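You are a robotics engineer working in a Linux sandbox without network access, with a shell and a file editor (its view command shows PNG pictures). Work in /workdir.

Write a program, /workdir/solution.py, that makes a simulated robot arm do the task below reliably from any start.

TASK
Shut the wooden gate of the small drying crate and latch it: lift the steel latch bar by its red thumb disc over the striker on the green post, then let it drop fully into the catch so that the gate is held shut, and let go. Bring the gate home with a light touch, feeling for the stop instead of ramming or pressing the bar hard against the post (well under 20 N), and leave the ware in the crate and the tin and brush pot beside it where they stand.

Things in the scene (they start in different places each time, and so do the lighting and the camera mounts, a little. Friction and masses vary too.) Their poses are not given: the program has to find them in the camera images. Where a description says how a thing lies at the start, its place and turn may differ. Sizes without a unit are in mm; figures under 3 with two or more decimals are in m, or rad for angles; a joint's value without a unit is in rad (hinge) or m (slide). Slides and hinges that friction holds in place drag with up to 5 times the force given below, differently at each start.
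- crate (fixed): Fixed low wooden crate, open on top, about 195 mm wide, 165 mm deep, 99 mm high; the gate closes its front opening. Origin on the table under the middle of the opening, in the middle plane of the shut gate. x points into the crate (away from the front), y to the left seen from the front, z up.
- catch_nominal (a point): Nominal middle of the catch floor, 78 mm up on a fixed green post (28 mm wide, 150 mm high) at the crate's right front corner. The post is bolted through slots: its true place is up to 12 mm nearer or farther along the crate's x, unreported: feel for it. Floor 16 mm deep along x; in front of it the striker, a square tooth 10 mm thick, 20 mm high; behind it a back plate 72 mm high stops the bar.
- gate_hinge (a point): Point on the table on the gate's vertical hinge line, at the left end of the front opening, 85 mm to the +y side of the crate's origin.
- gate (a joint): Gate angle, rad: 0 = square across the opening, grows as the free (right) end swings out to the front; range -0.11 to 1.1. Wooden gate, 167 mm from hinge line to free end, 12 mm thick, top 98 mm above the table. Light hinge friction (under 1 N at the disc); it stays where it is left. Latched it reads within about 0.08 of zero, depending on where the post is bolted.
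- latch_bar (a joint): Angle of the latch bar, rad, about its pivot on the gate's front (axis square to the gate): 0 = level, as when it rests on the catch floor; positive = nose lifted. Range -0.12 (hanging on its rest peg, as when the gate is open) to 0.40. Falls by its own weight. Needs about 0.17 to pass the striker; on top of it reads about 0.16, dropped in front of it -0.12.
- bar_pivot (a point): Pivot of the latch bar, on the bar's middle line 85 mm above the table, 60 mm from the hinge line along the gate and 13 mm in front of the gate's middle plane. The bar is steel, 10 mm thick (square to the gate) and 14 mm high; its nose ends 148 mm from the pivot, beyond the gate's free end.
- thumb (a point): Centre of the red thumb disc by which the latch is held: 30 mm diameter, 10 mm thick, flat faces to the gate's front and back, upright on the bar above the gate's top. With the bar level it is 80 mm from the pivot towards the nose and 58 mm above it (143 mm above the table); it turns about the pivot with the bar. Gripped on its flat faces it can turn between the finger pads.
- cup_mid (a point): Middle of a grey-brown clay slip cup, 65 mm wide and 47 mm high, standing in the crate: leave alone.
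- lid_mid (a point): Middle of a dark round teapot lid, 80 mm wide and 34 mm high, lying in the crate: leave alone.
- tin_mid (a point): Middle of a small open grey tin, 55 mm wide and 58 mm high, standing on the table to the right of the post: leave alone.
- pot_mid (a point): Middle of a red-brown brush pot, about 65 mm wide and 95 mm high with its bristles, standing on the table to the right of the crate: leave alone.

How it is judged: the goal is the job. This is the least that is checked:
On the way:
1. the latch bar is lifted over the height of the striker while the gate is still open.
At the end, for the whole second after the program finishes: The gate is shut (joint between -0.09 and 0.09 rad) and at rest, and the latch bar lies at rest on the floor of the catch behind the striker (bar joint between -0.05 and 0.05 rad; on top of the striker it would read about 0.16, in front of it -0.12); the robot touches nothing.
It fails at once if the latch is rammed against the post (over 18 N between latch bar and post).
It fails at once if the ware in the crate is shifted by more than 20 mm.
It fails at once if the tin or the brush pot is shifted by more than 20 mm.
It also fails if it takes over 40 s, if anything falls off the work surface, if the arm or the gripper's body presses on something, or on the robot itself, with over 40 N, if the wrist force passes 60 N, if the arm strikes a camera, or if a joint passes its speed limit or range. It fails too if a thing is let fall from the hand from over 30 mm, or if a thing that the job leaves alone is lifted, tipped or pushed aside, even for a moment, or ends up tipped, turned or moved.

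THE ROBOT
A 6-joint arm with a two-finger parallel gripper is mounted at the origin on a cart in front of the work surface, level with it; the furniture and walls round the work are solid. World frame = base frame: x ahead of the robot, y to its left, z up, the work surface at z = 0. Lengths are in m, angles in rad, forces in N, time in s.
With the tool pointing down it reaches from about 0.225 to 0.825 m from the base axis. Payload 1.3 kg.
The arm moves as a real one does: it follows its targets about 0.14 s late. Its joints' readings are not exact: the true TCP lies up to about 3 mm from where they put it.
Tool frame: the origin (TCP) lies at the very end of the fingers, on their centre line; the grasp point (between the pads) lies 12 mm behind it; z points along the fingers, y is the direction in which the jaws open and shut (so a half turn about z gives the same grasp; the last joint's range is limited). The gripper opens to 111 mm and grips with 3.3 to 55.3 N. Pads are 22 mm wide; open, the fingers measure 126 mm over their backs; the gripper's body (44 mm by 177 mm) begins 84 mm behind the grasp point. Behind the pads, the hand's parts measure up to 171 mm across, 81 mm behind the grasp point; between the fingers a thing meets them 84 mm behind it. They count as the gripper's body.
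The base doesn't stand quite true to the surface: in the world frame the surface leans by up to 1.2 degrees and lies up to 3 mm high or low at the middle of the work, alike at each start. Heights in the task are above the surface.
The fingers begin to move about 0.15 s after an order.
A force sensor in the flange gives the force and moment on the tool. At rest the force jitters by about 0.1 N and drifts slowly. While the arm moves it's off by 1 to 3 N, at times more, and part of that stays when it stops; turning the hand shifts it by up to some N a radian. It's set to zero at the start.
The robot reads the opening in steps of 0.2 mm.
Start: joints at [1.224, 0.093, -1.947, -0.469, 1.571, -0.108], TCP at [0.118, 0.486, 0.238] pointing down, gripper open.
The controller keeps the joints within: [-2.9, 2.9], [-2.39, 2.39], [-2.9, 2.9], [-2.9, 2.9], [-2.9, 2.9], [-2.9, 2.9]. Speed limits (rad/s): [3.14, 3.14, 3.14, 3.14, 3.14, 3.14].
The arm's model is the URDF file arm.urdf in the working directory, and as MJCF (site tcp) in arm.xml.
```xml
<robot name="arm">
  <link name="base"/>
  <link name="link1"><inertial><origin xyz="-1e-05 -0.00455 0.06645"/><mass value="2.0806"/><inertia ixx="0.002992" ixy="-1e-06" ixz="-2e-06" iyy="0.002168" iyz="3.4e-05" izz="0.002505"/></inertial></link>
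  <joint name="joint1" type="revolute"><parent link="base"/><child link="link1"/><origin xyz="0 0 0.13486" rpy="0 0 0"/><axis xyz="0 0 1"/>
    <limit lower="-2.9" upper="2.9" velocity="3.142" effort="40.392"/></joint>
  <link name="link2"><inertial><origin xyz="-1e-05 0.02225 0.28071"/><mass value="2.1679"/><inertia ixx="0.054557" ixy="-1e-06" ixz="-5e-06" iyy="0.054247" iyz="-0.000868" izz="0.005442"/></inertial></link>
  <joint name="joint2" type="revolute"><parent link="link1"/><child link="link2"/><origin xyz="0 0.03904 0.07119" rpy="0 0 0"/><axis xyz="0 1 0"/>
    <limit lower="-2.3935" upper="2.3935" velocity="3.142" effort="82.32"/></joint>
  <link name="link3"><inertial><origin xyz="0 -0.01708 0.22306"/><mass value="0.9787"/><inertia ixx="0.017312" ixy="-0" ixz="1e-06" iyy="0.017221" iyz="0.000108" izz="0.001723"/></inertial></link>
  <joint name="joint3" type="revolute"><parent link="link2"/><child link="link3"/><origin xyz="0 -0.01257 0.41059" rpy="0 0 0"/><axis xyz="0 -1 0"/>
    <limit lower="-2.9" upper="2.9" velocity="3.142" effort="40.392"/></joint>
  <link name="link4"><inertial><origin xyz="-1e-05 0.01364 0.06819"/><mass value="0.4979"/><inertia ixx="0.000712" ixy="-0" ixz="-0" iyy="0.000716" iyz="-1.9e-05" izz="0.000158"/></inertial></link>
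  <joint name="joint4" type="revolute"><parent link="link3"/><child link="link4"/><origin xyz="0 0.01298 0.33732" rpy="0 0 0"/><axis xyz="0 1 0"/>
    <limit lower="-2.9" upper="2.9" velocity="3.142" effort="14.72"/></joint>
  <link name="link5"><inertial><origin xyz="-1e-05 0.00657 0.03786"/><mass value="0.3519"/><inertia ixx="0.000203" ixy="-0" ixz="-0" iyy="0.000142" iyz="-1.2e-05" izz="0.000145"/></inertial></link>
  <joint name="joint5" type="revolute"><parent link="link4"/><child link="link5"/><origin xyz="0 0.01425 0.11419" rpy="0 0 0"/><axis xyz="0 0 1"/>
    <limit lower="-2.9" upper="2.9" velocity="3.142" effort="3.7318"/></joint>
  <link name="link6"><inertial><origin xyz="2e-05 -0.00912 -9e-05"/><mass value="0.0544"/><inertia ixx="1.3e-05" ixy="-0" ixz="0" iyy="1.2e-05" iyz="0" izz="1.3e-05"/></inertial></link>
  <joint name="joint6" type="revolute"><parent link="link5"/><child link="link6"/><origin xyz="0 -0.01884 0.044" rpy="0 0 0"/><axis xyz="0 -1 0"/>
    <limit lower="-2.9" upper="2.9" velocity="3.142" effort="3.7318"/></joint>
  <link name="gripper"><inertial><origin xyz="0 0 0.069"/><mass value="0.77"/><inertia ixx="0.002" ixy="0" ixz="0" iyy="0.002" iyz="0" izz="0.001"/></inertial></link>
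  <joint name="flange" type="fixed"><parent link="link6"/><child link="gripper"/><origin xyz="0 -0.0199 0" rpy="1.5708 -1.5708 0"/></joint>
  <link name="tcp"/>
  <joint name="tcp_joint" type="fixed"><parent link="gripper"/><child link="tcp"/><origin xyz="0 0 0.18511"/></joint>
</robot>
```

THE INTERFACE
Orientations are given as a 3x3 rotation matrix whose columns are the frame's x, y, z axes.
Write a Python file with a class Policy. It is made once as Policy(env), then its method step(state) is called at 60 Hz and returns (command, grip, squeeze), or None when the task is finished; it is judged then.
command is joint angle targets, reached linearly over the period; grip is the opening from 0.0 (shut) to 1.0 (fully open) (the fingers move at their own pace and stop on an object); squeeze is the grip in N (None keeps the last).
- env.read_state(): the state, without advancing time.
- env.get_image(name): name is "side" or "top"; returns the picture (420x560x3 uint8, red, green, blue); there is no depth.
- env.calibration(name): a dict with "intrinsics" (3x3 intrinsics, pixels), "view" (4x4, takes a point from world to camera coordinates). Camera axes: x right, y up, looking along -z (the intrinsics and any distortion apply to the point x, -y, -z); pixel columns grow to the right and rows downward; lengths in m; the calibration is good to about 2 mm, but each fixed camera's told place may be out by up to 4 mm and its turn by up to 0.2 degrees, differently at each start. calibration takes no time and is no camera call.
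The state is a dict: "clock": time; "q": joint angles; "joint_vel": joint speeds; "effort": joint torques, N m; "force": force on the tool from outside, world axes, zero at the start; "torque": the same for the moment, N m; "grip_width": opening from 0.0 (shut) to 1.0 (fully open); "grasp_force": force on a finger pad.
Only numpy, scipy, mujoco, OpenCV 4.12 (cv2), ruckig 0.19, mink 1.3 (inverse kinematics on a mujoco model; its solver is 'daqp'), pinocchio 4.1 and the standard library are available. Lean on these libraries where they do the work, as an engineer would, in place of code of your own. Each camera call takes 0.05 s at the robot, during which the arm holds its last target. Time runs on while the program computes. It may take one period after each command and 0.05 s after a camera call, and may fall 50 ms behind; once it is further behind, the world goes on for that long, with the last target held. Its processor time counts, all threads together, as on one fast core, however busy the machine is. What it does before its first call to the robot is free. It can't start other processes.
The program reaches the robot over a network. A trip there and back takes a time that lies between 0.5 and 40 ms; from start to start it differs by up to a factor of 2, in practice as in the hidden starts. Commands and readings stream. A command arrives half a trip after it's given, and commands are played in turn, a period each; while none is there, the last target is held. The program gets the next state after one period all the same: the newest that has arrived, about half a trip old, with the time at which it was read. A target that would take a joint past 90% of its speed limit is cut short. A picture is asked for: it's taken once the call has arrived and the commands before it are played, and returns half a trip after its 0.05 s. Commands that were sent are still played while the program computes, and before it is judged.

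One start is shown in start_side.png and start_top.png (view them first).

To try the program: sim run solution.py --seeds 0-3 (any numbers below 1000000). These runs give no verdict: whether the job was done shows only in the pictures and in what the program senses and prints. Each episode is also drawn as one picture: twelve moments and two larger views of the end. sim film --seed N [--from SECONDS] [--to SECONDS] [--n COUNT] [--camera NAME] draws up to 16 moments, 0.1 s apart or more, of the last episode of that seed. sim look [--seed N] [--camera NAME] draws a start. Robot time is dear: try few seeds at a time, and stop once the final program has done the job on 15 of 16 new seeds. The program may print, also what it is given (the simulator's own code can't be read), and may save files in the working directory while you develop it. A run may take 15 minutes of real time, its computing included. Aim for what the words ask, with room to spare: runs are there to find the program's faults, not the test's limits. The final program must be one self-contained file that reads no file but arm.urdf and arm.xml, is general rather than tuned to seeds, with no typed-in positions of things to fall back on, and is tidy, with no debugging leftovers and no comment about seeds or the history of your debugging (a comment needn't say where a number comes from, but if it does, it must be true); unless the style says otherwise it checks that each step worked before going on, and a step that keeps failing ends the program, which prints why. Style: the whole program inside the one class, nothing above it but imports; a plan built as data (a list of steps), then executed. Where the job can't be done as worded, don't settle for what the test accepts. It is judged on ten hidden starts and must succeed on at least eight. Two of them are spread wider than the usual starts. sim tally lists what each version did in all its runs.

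View /workdir/start_side.png

View /workdir/start_top.png

```bash
cd /workdir; ls -la; cat arm.xml; sim --help; nproc
```

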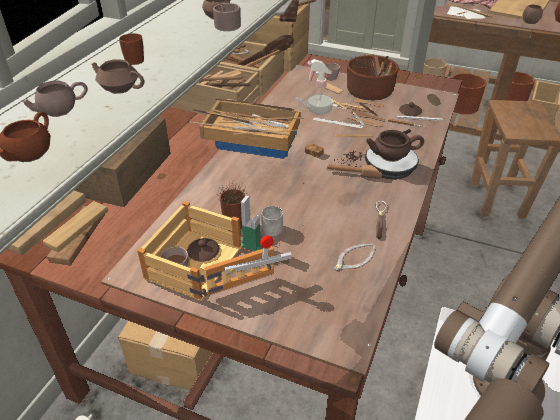

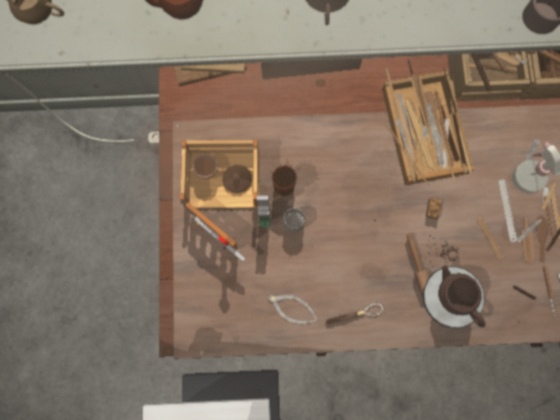

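```text
total 708
drwxr-xr-x  3 agent agent   4096 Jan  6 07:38 .
drwxr-xr-x 23 root  root    4096 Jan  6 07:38 ..
-rw-r--r--  1 agent agent   3042 Jan  1  1970 arm.urdf
-rw-r--r--  1 agent agent   2086 Jan  1  1970 arm.xml
drwxr-xr-x  2 agent agent   4096 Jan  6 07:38 pics
-rw-r--r--  1 agent agent 411195 Jan  1  1970 start_side.png
-rw-r--r--  1 agent agent 289909 Jan  1  1970 start_top.png
<mujoco model="arm">
  <compiler angle="radian" eulerseq="XYZ"/>
  <worldbody>
    <body name="link1" pos="0 0 0.13486" euler="0 0 0">
      <joint name="joint1" axis="0 0 1" range="-2.9 2.9" armature="0.194"/>
      <inertial pos="-1e-05 -0.00455 0.06645" mass="2.0806" fullinertia="0.002992 0.002168 0.002505 -1e-06 -2e-06 3.4e-05"/>
      <body name="link2" pos="0 0.03904 0.07119" euler="0 0 0">
        <joint name="joint2" axis="0 1 0" range="-2.3935 2.3935" armature="0.366"/>
        <inertial pos="-1e-05 0.02225 0.28071" mass="2.1679" fullinertia="0.054557 0.054247 0.005442 -1e-06 -5e-06 -0.000868"/>
        <body name="link3" pos="0 -0.01257 0.41059" euler="0 0 0">
          <joint name="joint3" axis="0 -1 0" range="-2.9 2.9" armature="0.109"/>
          <inertial pos="0 -0.01708 0.22306" mass="0.9787" fullinertia="0.017312 0.017221 0.001723 -0 1e-06 0.000108"/>
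          <body name="link4" pos="0 0.01298 0.33732" euler="0 0 0">
            <joint name="joint4" axis="0 1 0" range="-2.9 2.9" armature="0.0262"/>
            <inertial pos="-1e-05 0.01364 0.06819" mass="0.4979" fullinertia="0.000712 0.000716 0.000158 -0 -0 -1.9e-05"/>
            <body name="link5" pos="0 0.01425 0.11419" euler="0 0 0">
              <joint name="joint5" axis="0 0 1" range="-2.9 2.9" armature="0.00687"/>
              <inertial pos="-1e-05 0.00657 0.03786" mass="0.3519" fullinertia="0.000203 0.000142 0.000145 -0 -0 -1.2e-05"/>
              <body name="link6" pos="0 -0.01884 0.044" euler="0 0 0">
                <joint name="joint6" axis="0 -1 0" range="-2.9 2.9" armature="0.00334"/>
                <inertial pos="2e-05 -0.00912 -9e-05" mass="0.0544" fullinertia="1.3e-05 1.2e-05 1.3e-05 -0 0 0"/>
                <body name="gripper" pos="0 -0.0199 0" euler="1.5708 -1.5708 0">
                  <inertial pos="0 0 0.069" mass="0.77" diaginertia="0.002 0.002 0.001"/>
                  <site name="tcp" pos="0 0 0.18511"/>
                </body>
              </body>
            </body>
          </body>
        </body>
      </body>
    </body>
  </worldbody>
</mujoco>usage: sim [-h] {run,look,film,tally} ...

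positional arguments:
  {run,look,film,tally}

options:
  -h, --help            show this help message and exit
4
```

```bash
cd /workdir; sim run -h; sim look -h; sim film -h; sim tally -h; ls pics; python -c "
import cv2
for n in ['side','top']:
    im=cv2.imread(f'start_{n}.png');print(im.shape)
    c=im[170:330,120:340] if n=='side' else im[125:285,140:360]
    cv2.imwrite(f'/tmp/{n}.png',cv2.resize(c,None,fx=5,fy=5,interpolation=cv2.INTER_CUBIC))
"
```

View /tmp/side.png

View /tmp/top.png

```text
usage: sim run [-h] [--seeds SEEDS] [--film] program

positional arguments:
  program

options:
  -h, --help     show this help message and exit
  --seeds SEEDS
  --film
usage: sim look [-h] [--seed SEED] [--camera CAMERA]

options:
  -h, --help       show this help message and exit
  --seed SEED
  --camera CAMERA
usage: sim film [-h] [--seed SEED] [--from START] [--to STOP] [--n N]
                [--camera CAMERA]

options:
  -h, --help       show this help message and exit
  --seed SEED
  --from START
  --to STOP
  --n N
  --camera CAMERA
usage: sim tally [-h] [program]

positional arguments:
  program

options:
  -h, --help  show this help message and exit
(420, 560, 3)
(420, 560, 3)
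```

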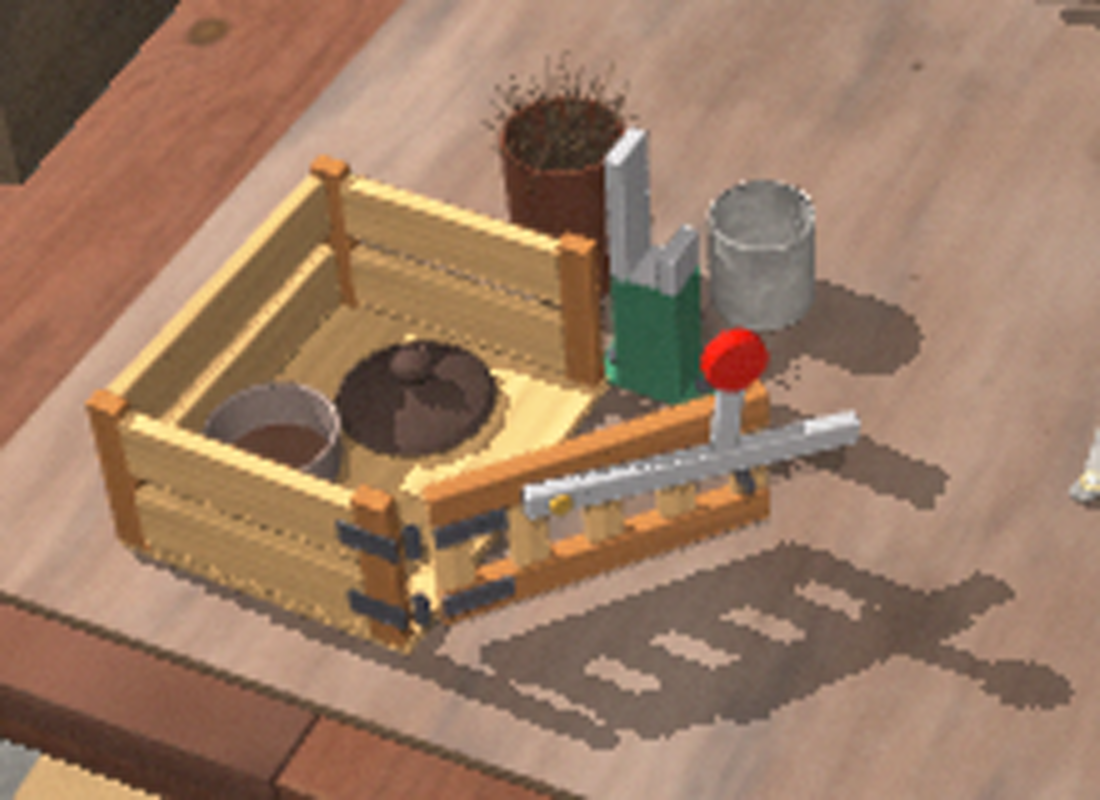

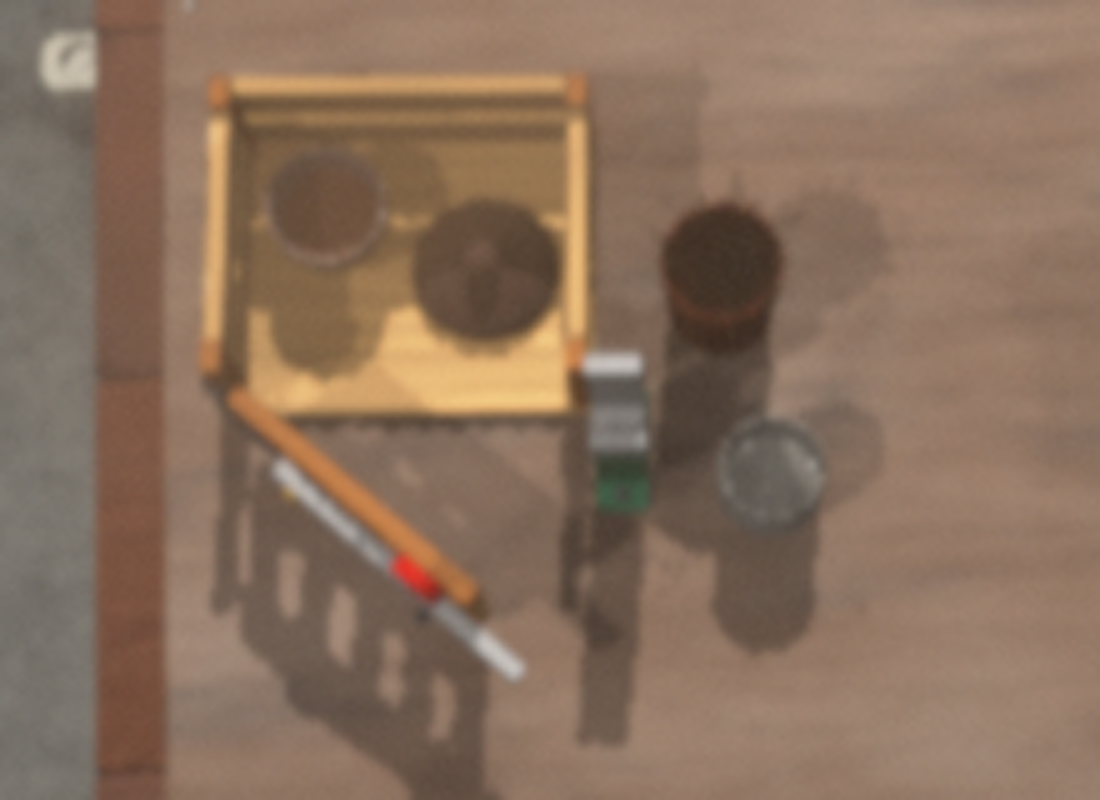

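```bash
cd /workdir; mkdir -p data; cat > cap.py <<'E'
import numpy as np, pickle, time, os
class Policy:
    def __init__(s, env):
        s.env=env
    def step(s, st):
        d={n:(s.env.get_image(n), s.env.calibration(n)) for n in ['side','top']}
        d['st']=st
        k=len(os.listdir('data'))
        pickle.dump(d,open(f'data/c{time.time():.3f}.pkl','wb'))
        np.set_printoptions(precision=4,suppress=True)
        print(st)
        for n in ['side','top']: print(d[n][1])
        return None
E
time sim run cap.py --seeds 0-1; ls data pics; time sim look --seed 2; ls . pics
```

```text
seed 0: ran (1.44 s)
  peaks (forces smoothed over 0.04 s; joint_speed as a share of its limit): {'wrist_N': 0.03, 'joint_speed': 0.0}
  printed:
    {'clock': 0.0, 'q': array([ 1.2269,  0.0928, -1.9476, -0.4595,  1.5753, -0.1076]), 'joint_vel': array([ 0.0008, -0.0008,  0.0014, -0.0003,  0.0004,  0.    ]), 'effort': array([ -0.0594, -16.4117,  12.0442,  -1.6326,  -0.0031,   0.0016]), 'force': array([0., 0., 0.]), 'torque': array([-0.    , -0.0007,  0.0004]), 'grasp_force': 0.0, 'grip_width': 0.999622030237581}
    {'intrinsics': array([[532.1876,   0.    , 271.5678],
           [  0.    , 532.1876, 210.4397],
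           [  0.    ,   0.    ,   1.    ]]), 'view': array([[-0.9196, -0.3928, -0.0057,  0.4391],
           [ 0.2445, -0.5837,  0.7743, -0.3531],
           [-0.3075,  0.7107,  0.6328, -1.0596],
           [ 0.    ,  0.    ,  0.    ,  1.    ]])}
    {'intrinsics': array([[540.8914,   0.    , 278.4189],
           [  0.    , 540.8914, 213.0131],
           [  0.    ,   0.    ,   1.    ]]), 'view': array([[ 0.004 , -1.    ,  0.0046, -0.1994],
           [ 0.985 ,  0.0048,  0.1725, -0.6001],
           [-0.1725,  0.0038,  0.985 , -1.3134],
           [ 0.    ,  0.    ,  0.    ,  1.    ]])}
seed 1: ran (1.42 s)
  peaks (forces smoothed over 0.04 s; joint_speed as a share of its limit): {'wrist_N': 0.03, 'joint_speed': 0.0}
  printed:
    {'clock': 0.0, 'q': array([ 1.2269,  0.0928, -1.9476, -0.4595,  1.5753, -0.1076]), 'joint_vel': array([ 0.0002, -0.0004,  0.0015,  0.    ,  0.0021,  0.0008]), 'effort': array([ -0.0585, -16.417 ,  12.0462,  -1.632 ,   0.0013,   0.0038]), 'force': array([0., 0., 0.]), 'torque': array([0.0076, 0.0051, 0.0029]), 'grasp_force': 0.0, 'grip_width': 0.999622030237581}
    {'intrinsics': array([[532.1876,   0.    , 271.5678],
           [  0.    , 532.1876, 210.4397],
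           [  0.    ,   0.    ,   1.    ]]), 'view': array([[-0.9265, -0.3762,  0.    ,  0.4412],
           [ 0.2432, -0.5988,  0.7631, -0.3499],
           [-0.2871,  0.707 ,  0.6463, -1.0865],
           [ 0.    ,  0.    ,  0.    ,  1.    ]])}
    {'intrinsics': array([[540.8914,   0.    , 278.4189],
           [  0.    , 540.8914, 213.0131],
           [  0.    ,   0.    ,   1.    ]]), 'view': array([[-0.0191, -0.9998,  0.0073, -0.2061],
           [ 0.9888, -0.0178,  0.1482, -0.574 ],
           [-0.1481,  0.01  ,  0.9889, -1.3233],
           [ 0.    ,  0.    ,  0.    ,  1.    ]])}
2 run
data:
c1799221133.589.pkl
c1799221133.626.pkl

pics:
picture: /workdir/pics/look_1.png
.:
arm.urdf
arm.xml
cap.py
data
pics
start_side.png
start_top.png

pics:
look_1.png

real	0m4.244s
user	0m0.025s
sys	0m0.000s

real	0m1.829s
user	0m0.018s
sys	0m0.005s
```

```bash
cd /workdir; for s in 3 4 5 6 7 8 9 10 11 12; do sim look --seed $s; done; python -c "
import cv2;print(cv2.imread('pics/look_1.png').shape)"; sim look --seed 2 --camera top; sim look --seed 2 --camera foo; ls pics
```

View /workdir/pics/look_1.png

```text
picture: /workdir/pics/look_2.png
picture: /workdir/pics/look_3.png
picture: /workdir/pics/look_4.png
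picture: /workdir/pics/look_5.png
picture: /workdir/pics/look_6.png
picture: /workdir/pics/look_7.png
picture: /workdir/pics/look_8.png
picture: /workdir/pics/look_9.png
picture: /workdir/pics/look_10.png
picture: /workdir/pics/look_11.png
(420, 560, 3)
picture: /workdir/pics/look_12.png
look_1.png
look_10.png
look_11.png
look_12.png
look_2.png
look_3.png
look_4.png
look_5.png
look_6.png
look_7.png
look_8.png
look_9.png
refused: cameras: side, top
```

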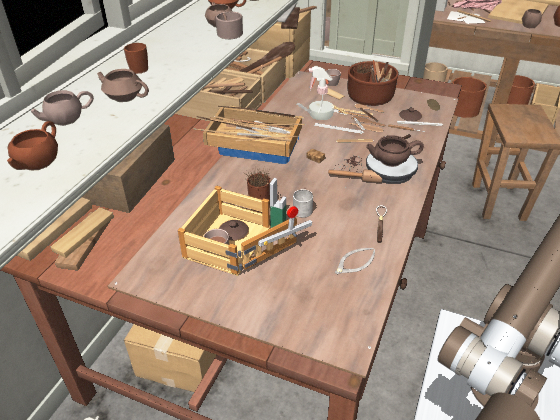

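```bash
cd /workdir; mv data/c1799221133.589.pkl /tmp/a.pkl; mv data/c1799221133.626.pkl /tmp/b.pkl; python -c "
import pickle,shutil
for f in ['/tmp/a.pkl','/tmp/b.pkl']:
    d=pickle.load(open(f,'rb')); shutil.copy(f,'data/s%d.pkl'%(0 if d['side'][1]['view'][0,0]>-0.92 else 1))
"
cat > cap.py <<'E'
import numpy as np, pickle, time, os
class Policy:
    def __init__(s, env):
        s.env=env
    def step(s, st):
        d={n:(s.env.get_image(n), s.env.calibration(n)) for n in ['side','top']}
        f=f'data/c{d["top"][1]["view"][0,3]:.6f}.pkl'
        pickle.dump(d,open(f,'wb'))
        print(f)
        return None
E
sim run cap.py --seeds 2-13 > /tmp/o; python - <<'E'
import re,os
t=open('/tmp/o').read()
for s,f in re.findall(r'seed (\d+):.*?(data/\S+)',t,re.S): os.rename(f,f'data/s{s}.pkl')
import pickle,cv2,numpy as np
for n,(a,b,c,d) in dict(side=(140,340,100,380),top=(100,300,130,410)).items():
    ims=[pickle.load(open(f'data/s{s}.pkl','rb'))[n][0][a:b,c:d,::-1] for s in range(14)]
    ims+= [ims[0]*0]*2
    M=np.vstack([np.hstack(ims[i*4:i*4+4]) for i in range(4)])
    cv2.imwrite(f'/tmp/{n}.png',cv2.resize(M,None,fx=1.6,fy=1.6,interpolation=cv2.INTER_CUBIC))
E
```

View /tmp/side.png

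View /tmp/top.png

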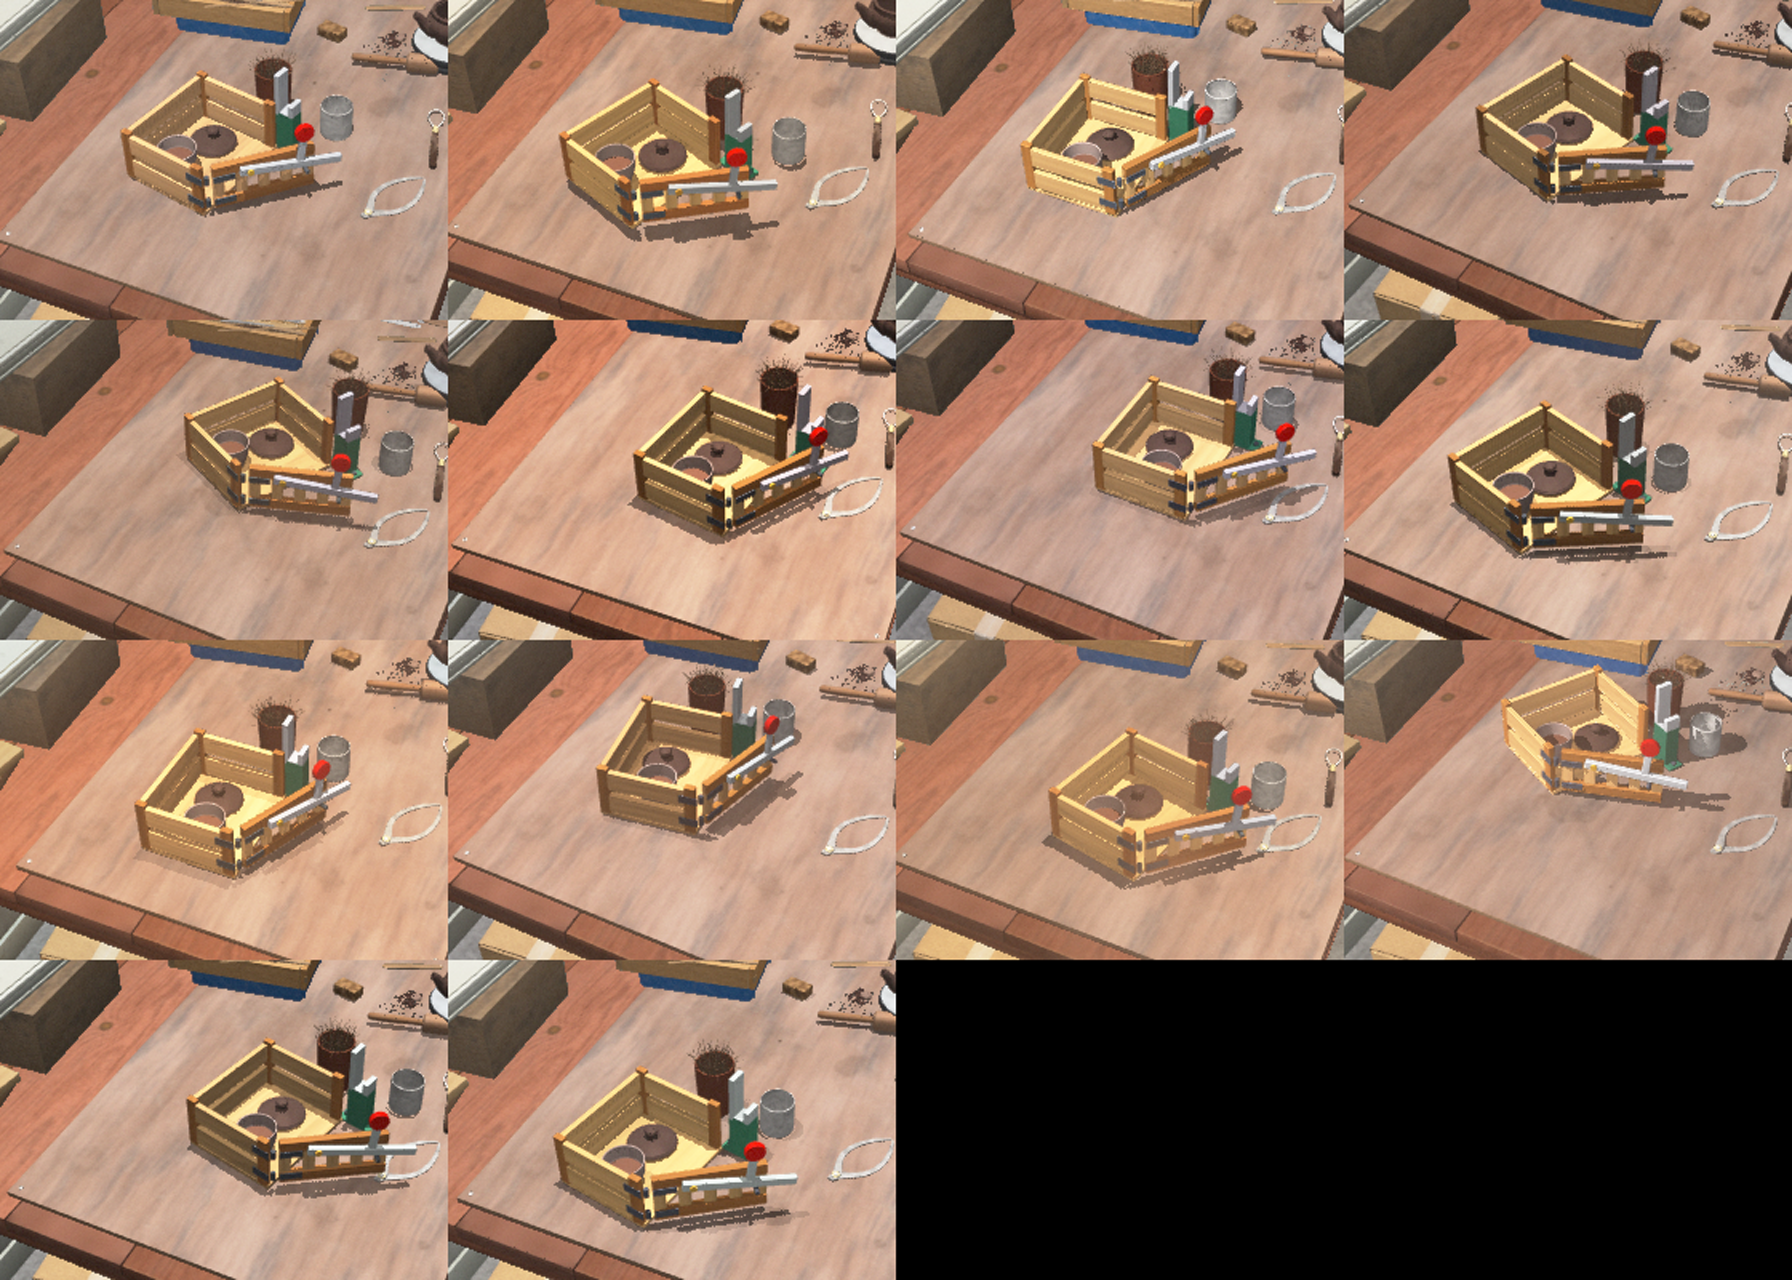

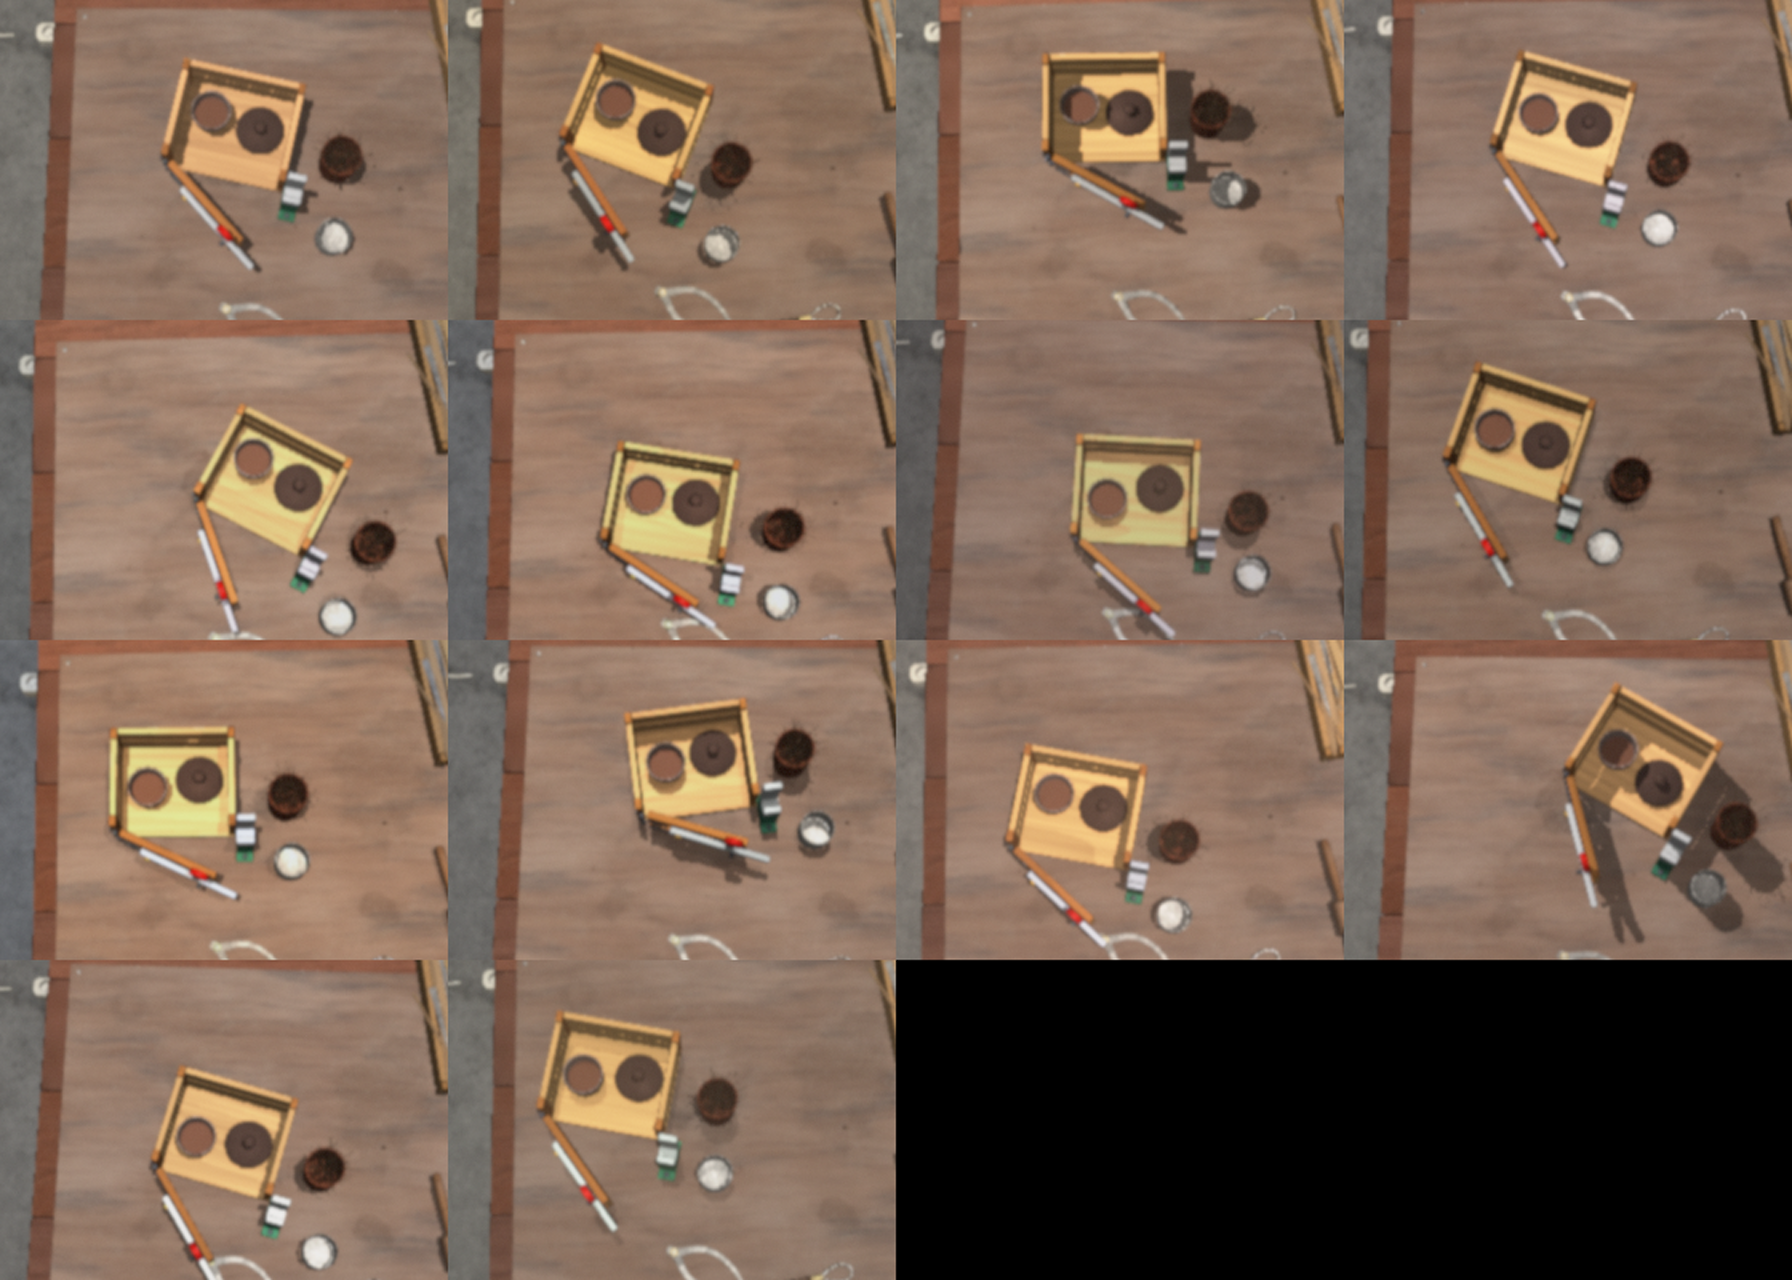

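```bash
cd /workdir; cat > /tmp/v0.py <<'E'
import pickle,cv2,numpy as np
np.set_printoptions(precision=4,suppress=True)
def P(c): return c['intrinsics']@np.diag([1,-1,-1])@c['view'][:3]
def proj(M,X):
    u=X@M[:,:3].T+M[:,3]; return u[...,:2]/u[...,2:]
def at(M,uv,z):
    A=np.linalg.inv(M[:,:3]);o=-A@M[:,3];d=A@[*uv,1];return o+d*(z-o[2])/d[2]
ims=[];ch=[]
for s in range(14):
    d=pickle.load(open(f'data/s{s}.pkl','rb'));uv={}
    for n in ['side','top']:
        im=d[n][0].astype(float);red=(im[...,0]-im[...,1:].max(-1))/(im[...,0]+20)
        k,l,st,c=cv2.connectedComponentsWithStats((red>0.58).astype('uint8'))
        o=sorted(range(1,k),key=lambda i:-red[l==i].max())[:3]
        print(s,n,[(c[i].round(1),st[i,4],red[l==i].max().round(2)) for i in o])
        uv[n]=c[o[0]]
    X=cv2.triangulatePoints(P(d['side'][1]),P(d['top'][1]),uv['side'],uv['top'])[:,0];X=X[:3]/X[3]
    print('   ',X,at(P(d['side'][1]),uv['side'],.133)-X,at(P(d['top'][1]),uv['top'],.133)-X)
    if s in(0,2,7,11):
      row=[]
      for n in ['top','side']:
        gx,gy=np.meshgrid(X[0]+.33-np.arange(840)*.0005,X[1]+.2-np.arange(840)*.0005,indexing='ij')
        u=proj(P(d[n][1]),np.stack([gx,gy,gx*0+.099],-1)).astype('float32')
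        row.append(cv2.remap(d[n][0],u[...,0],u[...,1],cv2.INTER_CUBIC)[...,::-1])
      ims.append(np.hstack(row))
print([np.linalg.inv(d[n][1]['view'])[:3,3] for n in d])
cv2.imwrite('/tmp/r.png',np.vstack(ims[1:3]))
E
python /tmp/v0.py
```

View /tmp/r.png

```text
0 side [(array([289.6, 222.4]), np.int32(108), np.float64(0.85))]
0 top [(array([270.3, 245.2]), np.int32(36), np.float64(0.77))]
    [ 0.5087 -0.1782  0.1248] [-0.0058  0.0087  0.0082] [0.0013 0.0005 0.0082]
1 side [(array([280. , 237.8]), np.int32(117), np.float64(0.83))]
1 top [(array([228.9, 239.4]), np.int32(45), np.float64(0.77))]
    [ 0.4957 -0.0993  0.1411] [ 0.0034 -0.008  -0.0081] [ 0.0005  0.0006 -0.0081]
2 side [(array([292.1, 211.8]), np.int32(93), np.float64(0.85))]
2 top [(array([274.7, 225.9]), np.int32(35), np.float64(0.75))]
    [ 0.541  -0.1993  0.1263] [-0.0022  0.0074  0.0067] [-0.0016 -0.0002  0.0067]
3 side [(array([294.3, 224.1]), np.int32(111), np.float64(0.86)), (array([ 75.5, 403.5]), np.int32(2), np.float64(0.58))]
3 top [(array([252. , 243.4]), np.int32(32), np.float64(0.75))]
    [ 0.4977 -0.1439  0.1354] [ 0.0019 -0.0023 -0.0024] [-0.0006 -0.0001 -0.0024]
4 side [(array([312.7, 228.5]), np.int32(97), np.float64(0.79))]
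4 top [(array([268.2, 268.6]), np.int32(36), np.float64(0.76))]
    [ 0.4641 -0.1906  0.1341] [ 0.0029 -0.0007 -0.0011] [-0.0023 -0.0006 -0.0011]
5 side [(array([331. , 212.3]), np.int32(102), np.float64(0.89)), (array([ 82., 419.]), np.int32(1), np.float64(0.6))]
5 top [(array([275.2, 275.3]), np.int32(38), np.float64(0.78))]
    [ 0.4279 -0.2014  0.1365] [ 0.001  -0.004  -0.0035] [ 0.0003  0.     -0.0035]
6 side [(array([342.8, 209.8]), np.int32(98), np.float64(0.87)), (array([ 80. , 407.5]), np.int32(2), np.float64(0.59))]
6 top [(array([284.6, 278.6]), np.int32(31), np.float64(0.7))]
    [ 0.4085 -0.2365  0.1327] [-0.0002  0.0004  0.0003] [0.0001 0.     0.0003]
7 side [(array([279.3, 245.1]), np.int32(126), np.float64(0.81))]
7 top [(array([219.5, 241.8]), np.int32(39), np.float64(0.77))]
    [ 0.4997 -0.092   0.1335] [ 0.0004 -0.0004 -0.0005] [-0.0002 -0.     -0.0005]
8 side [(array([300.2, 219.4]), np.int32(67), np.float64(0.74)), (array([ 87., 419.]), np.int32(1), np.float64(0.58))]
8 top [(array([254.1, 245.9]), np.int32(37), np.float64(0.77))]
    [ 0.5003 -0.1581  0.1448] [ 0.0041 -0.0128 -0.0118] [ 0.0018  0.0004 -0.0118]
9 side [(array([300.6, 190.8]), np.int32(32), np.float64(0.74))]
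9 top [(array([308.1, 225.9]), np.int32(35), np.float64(0.76))]
    [ 0.5475 -0.2664  0.1297] [-0.0013  0.0038  0.0033] [-0.0006  0.0001  0.0033]
10 side [(array([315.7, 235.3]), np.int32(63), np.float64(0.72)), (array([316., 238.]), np.int32(1), np.float64(0.62))]
10 top [(array([241.1, 272.1]), np.int32(30), np.float64(0.68))]
    [ 0.4329 -0.1368  0.1342] [ 0.0008 -0.0013 -0.0012] [-0.0003 -0.     -0.0012]
11 side [(array([290.8, 207. ]), np.int32(95), np.float64(0.69)), (array([ 74.2, 415.6]), np.int32(5), np.float64(0.6))]
11 top [(array([280.1, 238. ]), np.int32(28), np.float64(0.74))]
    [ 0.5339 -0.21    0.1355] [ 0.0069 -0.0023 -0.0025] [-0.005  -0.0014 -0.0025]
12 side [(array([336.5, 239.9]), np.int32(109), np.float64(0.86))]
12 top [(array([251.9, 281.7]), np.int32(37), np.float64(0.75))]
    [ 0.4099 -0.1578  0.136 ] [ 0.0011 -0.0031 -0.003 ] [-0.0002  0.0001 -0.003 ]
13 side [(array([291.2, 259.2]), np.int32(132), np.float64(0.87))]
13 top [(array([216.4, 245.7]), np.int32(30), np.float64(0.69))]
    [ 0.4842 -0.0572  0.1354] [-0.0013 -0.0025 -0.0024] [ 0.0022  0.0008 -0.0024]
[array([0.1914, 0.7016, 0.9488]), array([ 0.3671, -0.2187,  1.4002])]
```

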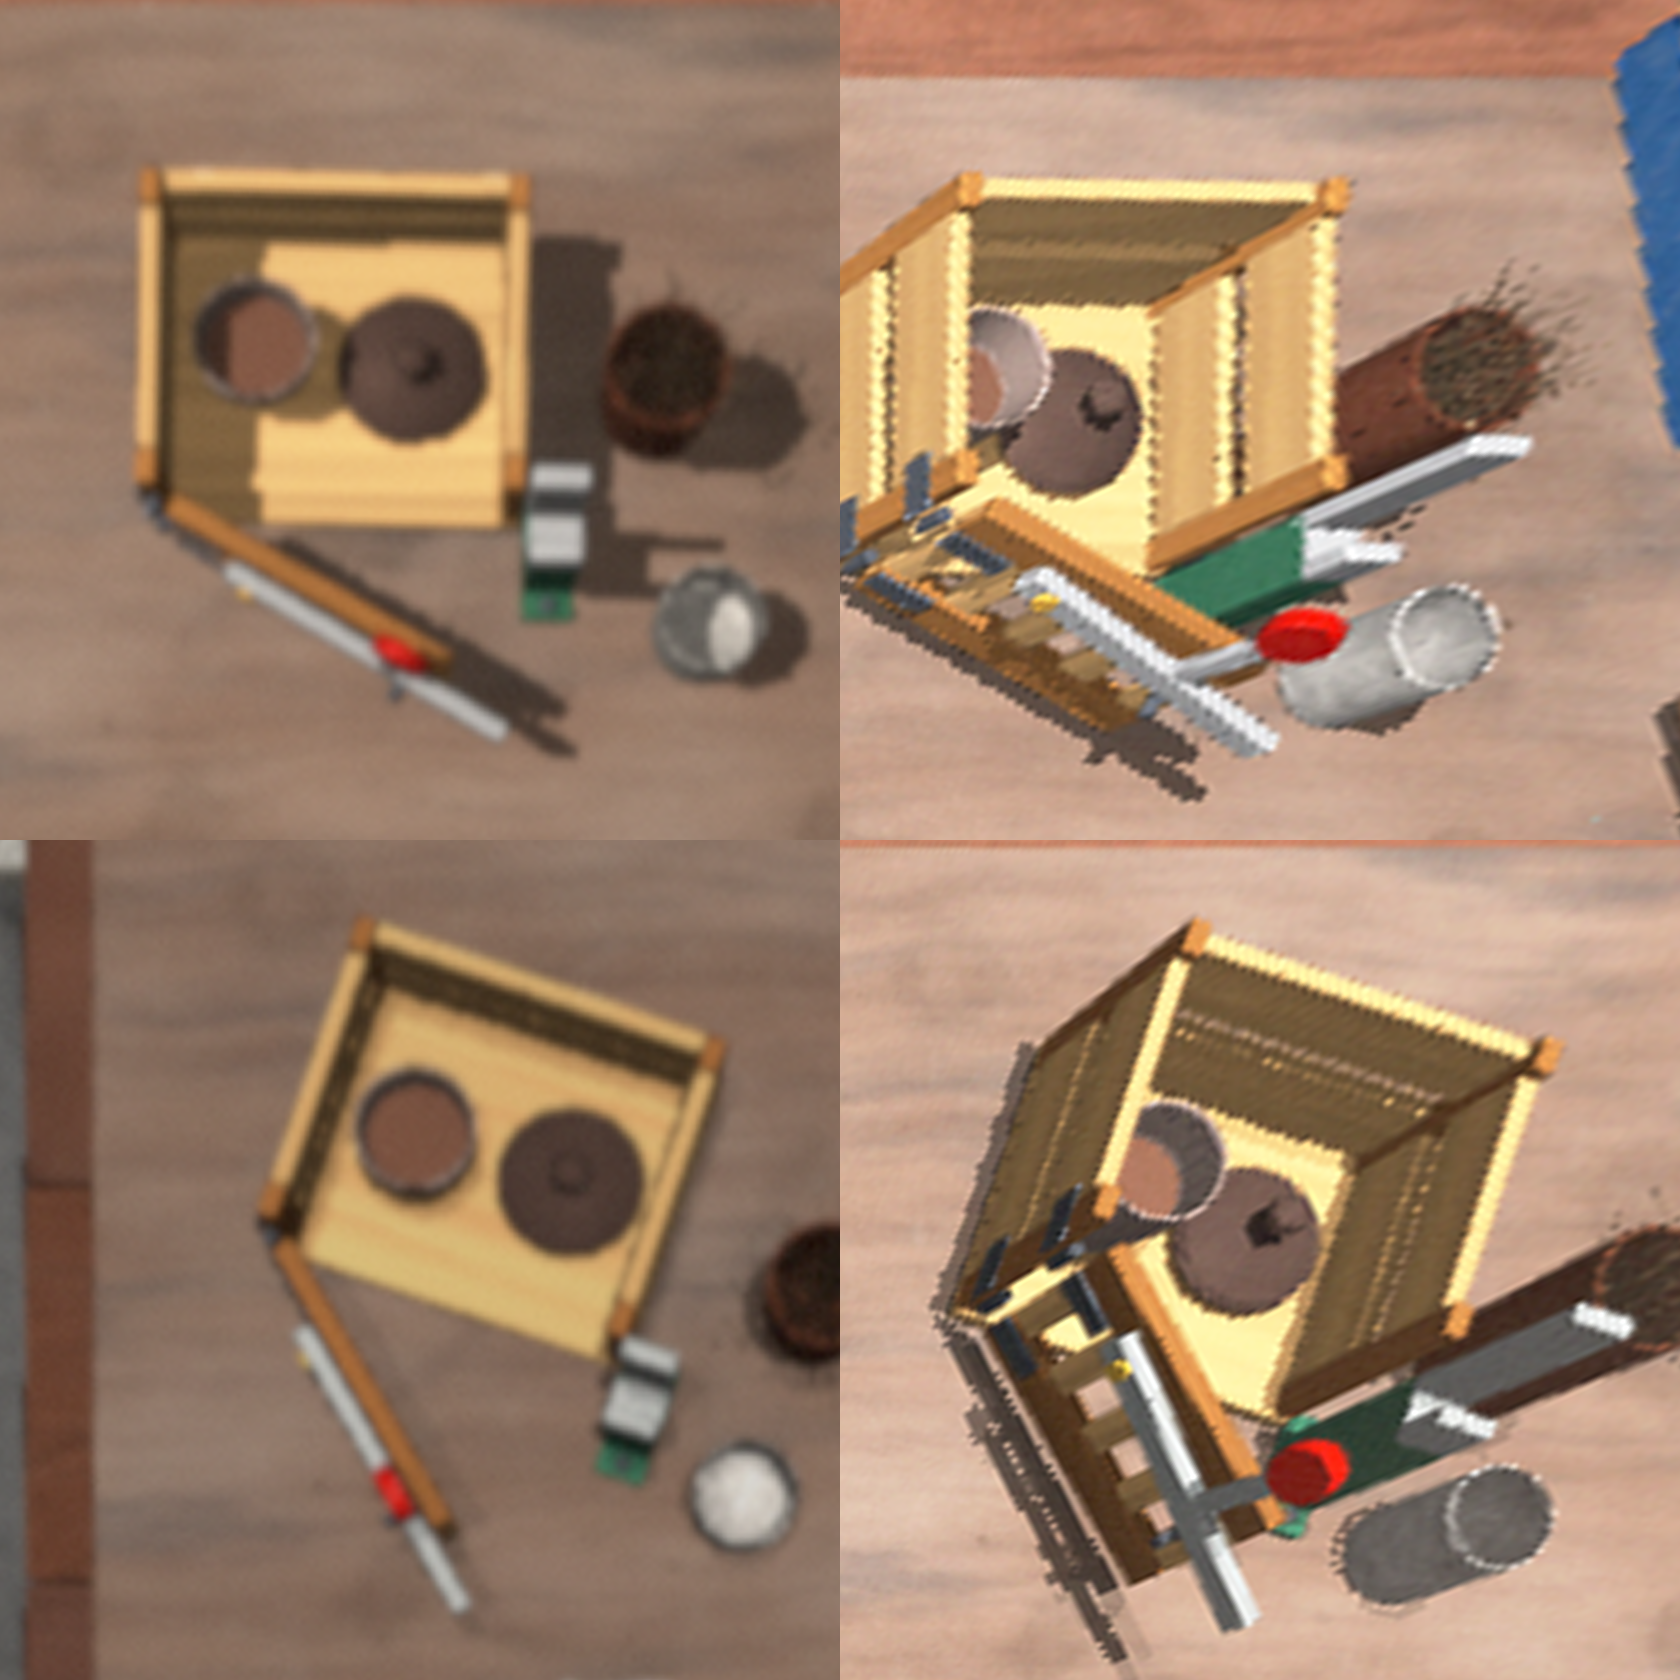

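```bash
cd /workdir; cat > /tmp/v1.py <<'E'
import pickle,cv2,numpy as np,time
from scipy import ndimage,optimize
np.set_printoptions(precision=4,suppress=True,linewidth=170)
def P(c): return c['intrinsics']@np.diag([1,-1,-1])@c['view'][:3]
def proj(M,X):
    u=X@M[:,:3].T+M[:,3]; return u[...,:2]/u[...,2:]
def at(M,uv,z):
    A=np.linalg.inv(M[:,:3]);o=-A@M[:,3];d=A@[*uv,1];return o+d*(z-o[2])/d[2]
def disc(im):
    r,g,b=im.astype('float32').transpose(2,0,1)
    red=cv2.GaussianBlur((r-g-abs(g-b))/(r+20),(0,0),0.7)
    k,l,st,c=cv2.connectedComponentsWithStats((red>0.35).astype('uint8'))
    o=sorted(range(1,k),key=lambda i:-red[l==i].max())[:3]
    m=(l==o[0]);pk=red[m].max();w=np.clip(red-.5*pk,0,.2*pk)*cv2.dilate(m.astype('uint8'),None)
    return np.array(ndimage.center_of_mass(w)[::-1]),[(round(float(red[l==i].max()),2),int(st[i,4])) for i in o]
def R(a): return np.array([[np.cos(a),-np.sin(a),0],[np.sin(a),np.cos(a),0],[0,0,1]])
ims=[];avg=[];avg2=[]
for s in range(14):
    d=pickle.load(open(f'data/s{s}.pkl','rb'))
    M=P(d['top'][1]);im=d['top'][0].astype('float32')
    uv,i1=disc(im);u2,i2=disc(d['side'][0]);D=at(M,uv,.133)
    wood=(im[...,1]-im[...,2])/(im.sum(-1)+30)*6; steel=np.log(im[...,2]+20)
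    def S(F,X):
        u=proj(M,X);return ndimage.map_coordinates(F,[u[...,1],u[...,0]],order=1,mode='nearest').mean()
    def gate(H,a):
        T=lambda p,q:H+np.linspace(p,q,30)@R(a).T
        n=R(a)[:,0]
        g=T([0,-.02,.098],[0,-.12,.098]);b=np.r_[T([-.013,-.05,.093],[-.013,-.12,.085]),T([-.013,-.17,.079],[-.013,-.2,.075])]
        return S(wood,g)-.5*(S(wood,g+.011*n)+S(wood,g-.011*n))+S(steel,b)-.5*(S(steel,b+.01*n)+S(steel,b-.01*n))
    dl=np.array([-.013,-.06-.08*np.cos(.12)-.058*np.sin(.12),.133])
    A=np.arange(-np.pi,np.pi,.03);sc=[gate(D-R(a)@dl,a) for a in A];a=A[np.argmax(sc)]
    f=lambda p:-gate(D-R(p[0])@(dl+[p[1]*.1,0,0]),p[0])
    r=optimize.minimize(f,[a,0],method='Nelder-Mead',options=dict(initial_simplex=[[a,0],[a+.02,0],[a,.02]]))
    a=r.x[0];H=D-R(a)@(dl+[r.x[1]*.1,0,0])
    def rim(y,w=.0975,dx=.165,oy=0):
        t=0
        for p,q,n in [([.02,-.085+w+oy,.097],[.15,-.085+w+oy,.097],[0,1,0]),([.02,-.085-w+oy,.097],[.15,-.085-w+oy,.097],[0,-1,0]),([dx,0,.097],[dx,-.17,.097],[1,0,0])]:
            L=np.linspace(p,q,30);n=np.array(n)*.004
            t+=S(wood,H+(L-n)@R(y).T)-S(wood,H+(L+n)@R(y).T)
        return t
    G=np.arange(-.1,1.2,.02);y=a+G[np.argmax([rim(a+g) for g in G])]
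    x0=np.array([y,.0975,.165,0]);r2=optimize.minimize(lambda p:-rim(*p),x0,method='Nelder-Mead',options=dict(initial_simplex=np.r_[[x0],x0+np.diag([.02,.002,.002,.002])]))
    y=r2.x[0]
    print(s,i1[:2],i2[:2],'H',H[:2],'a %.3f off %.4f sc %.2f'%(a,r.x[1]*.1,-r.fun),'g %.3f'%(y-a),r2.x,round(-r2.fun,2),(at(P(d['side'][1]),u2,.133)-D)[:2]*1e3)
    gx,gy=np.meshgrid(.2-np.arange(600)*.0005,.05-np.arange(600)*.0005,indexing='ij')
    for ang,L in((y,avg),(a,avg2)):
        u=proj(M,H+np.stack([gx,gy,gx*0+.098],-1)@R(ang).T).astype('float32')
        L.append(cv2.remap(im,u[...,0],u[...,1],cv2.INTER_CUBIC)[...,::-1])
o=np.hstack([np.mean(avg,0),np.mean(avg2,0)]).clip(0,255).astype('uint8').copy()
for x in(100,700): cv2.drawMarker(o,(x,400),(255,255,0),markerSize=14)
cv2.imwrite('/tmp/r.png',o)
E
python /tmp/v1.py
```

View /tmp/r.png

```text
0 [(0.71, 50)] [(0.78, 113)] H [ 0.6267 -0.0881] a -0.838 off 0.0011 sc 1.28 g 0.611 [-0.2265  0.0984  0.1655 -0.0001] 0.97 [-7.3871  6.907 ]
1 [(0.71, 62)] [(0.75, 111)] H [ 0.6272 -0.032 ] a -1.013 off 0.0001 sc 1.33 g 0.631 [-0.3819  0.0997  0.1637 -0.0029] 1.14 [ 2.6095 -8.4773]
2 [(0.7, 49)] [(0.79, 103)] H [ 0.6223 -0.0782] a -0.521 off 0.0008 sc 1.29 g 0.491 [-0.03    0.0982  0.1665 -0.    ] 1.19 [-0.1503  7.1277]
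3 [(0.69, 49)] [(0.77, 114), (0.51, 8)] H [ 0.627  -0.0742] a -0.993 off 0.0001 sc 1.32 g 0.692 [-0.301   0.0988  0.1658 -0.0006] 1.07 [ 1.9542 -2.8445]
4 [(0.7, 54)] [(0.7, 106)] H [ 0.6051 -0.1591] a -1.266 off 0.0003 sc 1.34 g 0.746 [-0.5204  0.0976  0.1645  0.0004] 1.1 [5.1281 0.1834]
5 [(0.71, 51)] [(0.8, 108)] H [ 0.5212 -0.0881] a -0.598 off -0.0005 sc 1.38 g 0.419 [-0.1792  0.0979  0.1643 -0.0011] 1.17 [ 1.2693 -4.3706]
6 [(0.63, 50)] [(0.79, 111), (0.52, 16)] H [ 0.5126 -0.1331] a -0.703 off 0.0001 sc 1.34 g 0.676 [-0.027   0.0979  0.1655 -0.0001] 1.07 [0.2509 0.0508]
7 [(0.71, 57)] [(0.72, 130)] H [ 0.633 -0.03 ] a -1.047 off -0.0002 sc 1.30 g 0.717 [-0.3296  0.0993  0.1658 -0.0016] 1.22 [ 0.2969 -0.7045]
8 [(0.69, 51)] [(0.64, 98)] H [ 0.5765 -0.0307] a -0.453 off 0.0009 sc 1.42 g 0.427 [-0.0256  0.098   0.1652  0.0001] 1.18 [  1.451  -10.6697]
9 [(0.71, 47)] [(0.67, 80), (0.49, 11)] H [ 0.5965 -0.1282] a -0.265 off 0.0008 sc 1.32 g 0.401 [ 0.1366  0.0978  0.1657 -0.0003] 1.13 [-4.4902  7.3703]
10 [(0.63, 49)] [(0.63, 108), (0.43, 4)] H [ 0.5447 -0.0409] a -0.774 off -0.0004 sc 1.28 g 0.565 [-0.2092  0.0986  0.1653 -0.0007] 1.14 [-0.532   2.0492]
11 [(0.67, 44)] [(0.62, 100), (0.53, 10)] H [ 0.6729 -0.185 ] a -1.306 off 0.0002 sc 1.36 g 0.787 [-0.5189  0.0983  0.1625 -0.0029] 1.08 [12.8814 -1.1828]
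12 [(0.7, 52)] [(0.77, 112)] H [ 0.5412 -0.0915] a -1.013 off -0.0008 sc 1.37 g 0.751 [-0.262   0.0975  0.1652  0.    ] 1.09 [ 1.2051 -3.986 ]
13 [(0.63, 50)] [(0.77, 135)] H [0.6148 0.0142] a -0.973 off -0.0007 sc 1.38 g 0.778 [-0.1955  0.1009  0.164  -0.0034] 1.08 [-3.9696 -3.2332]
```

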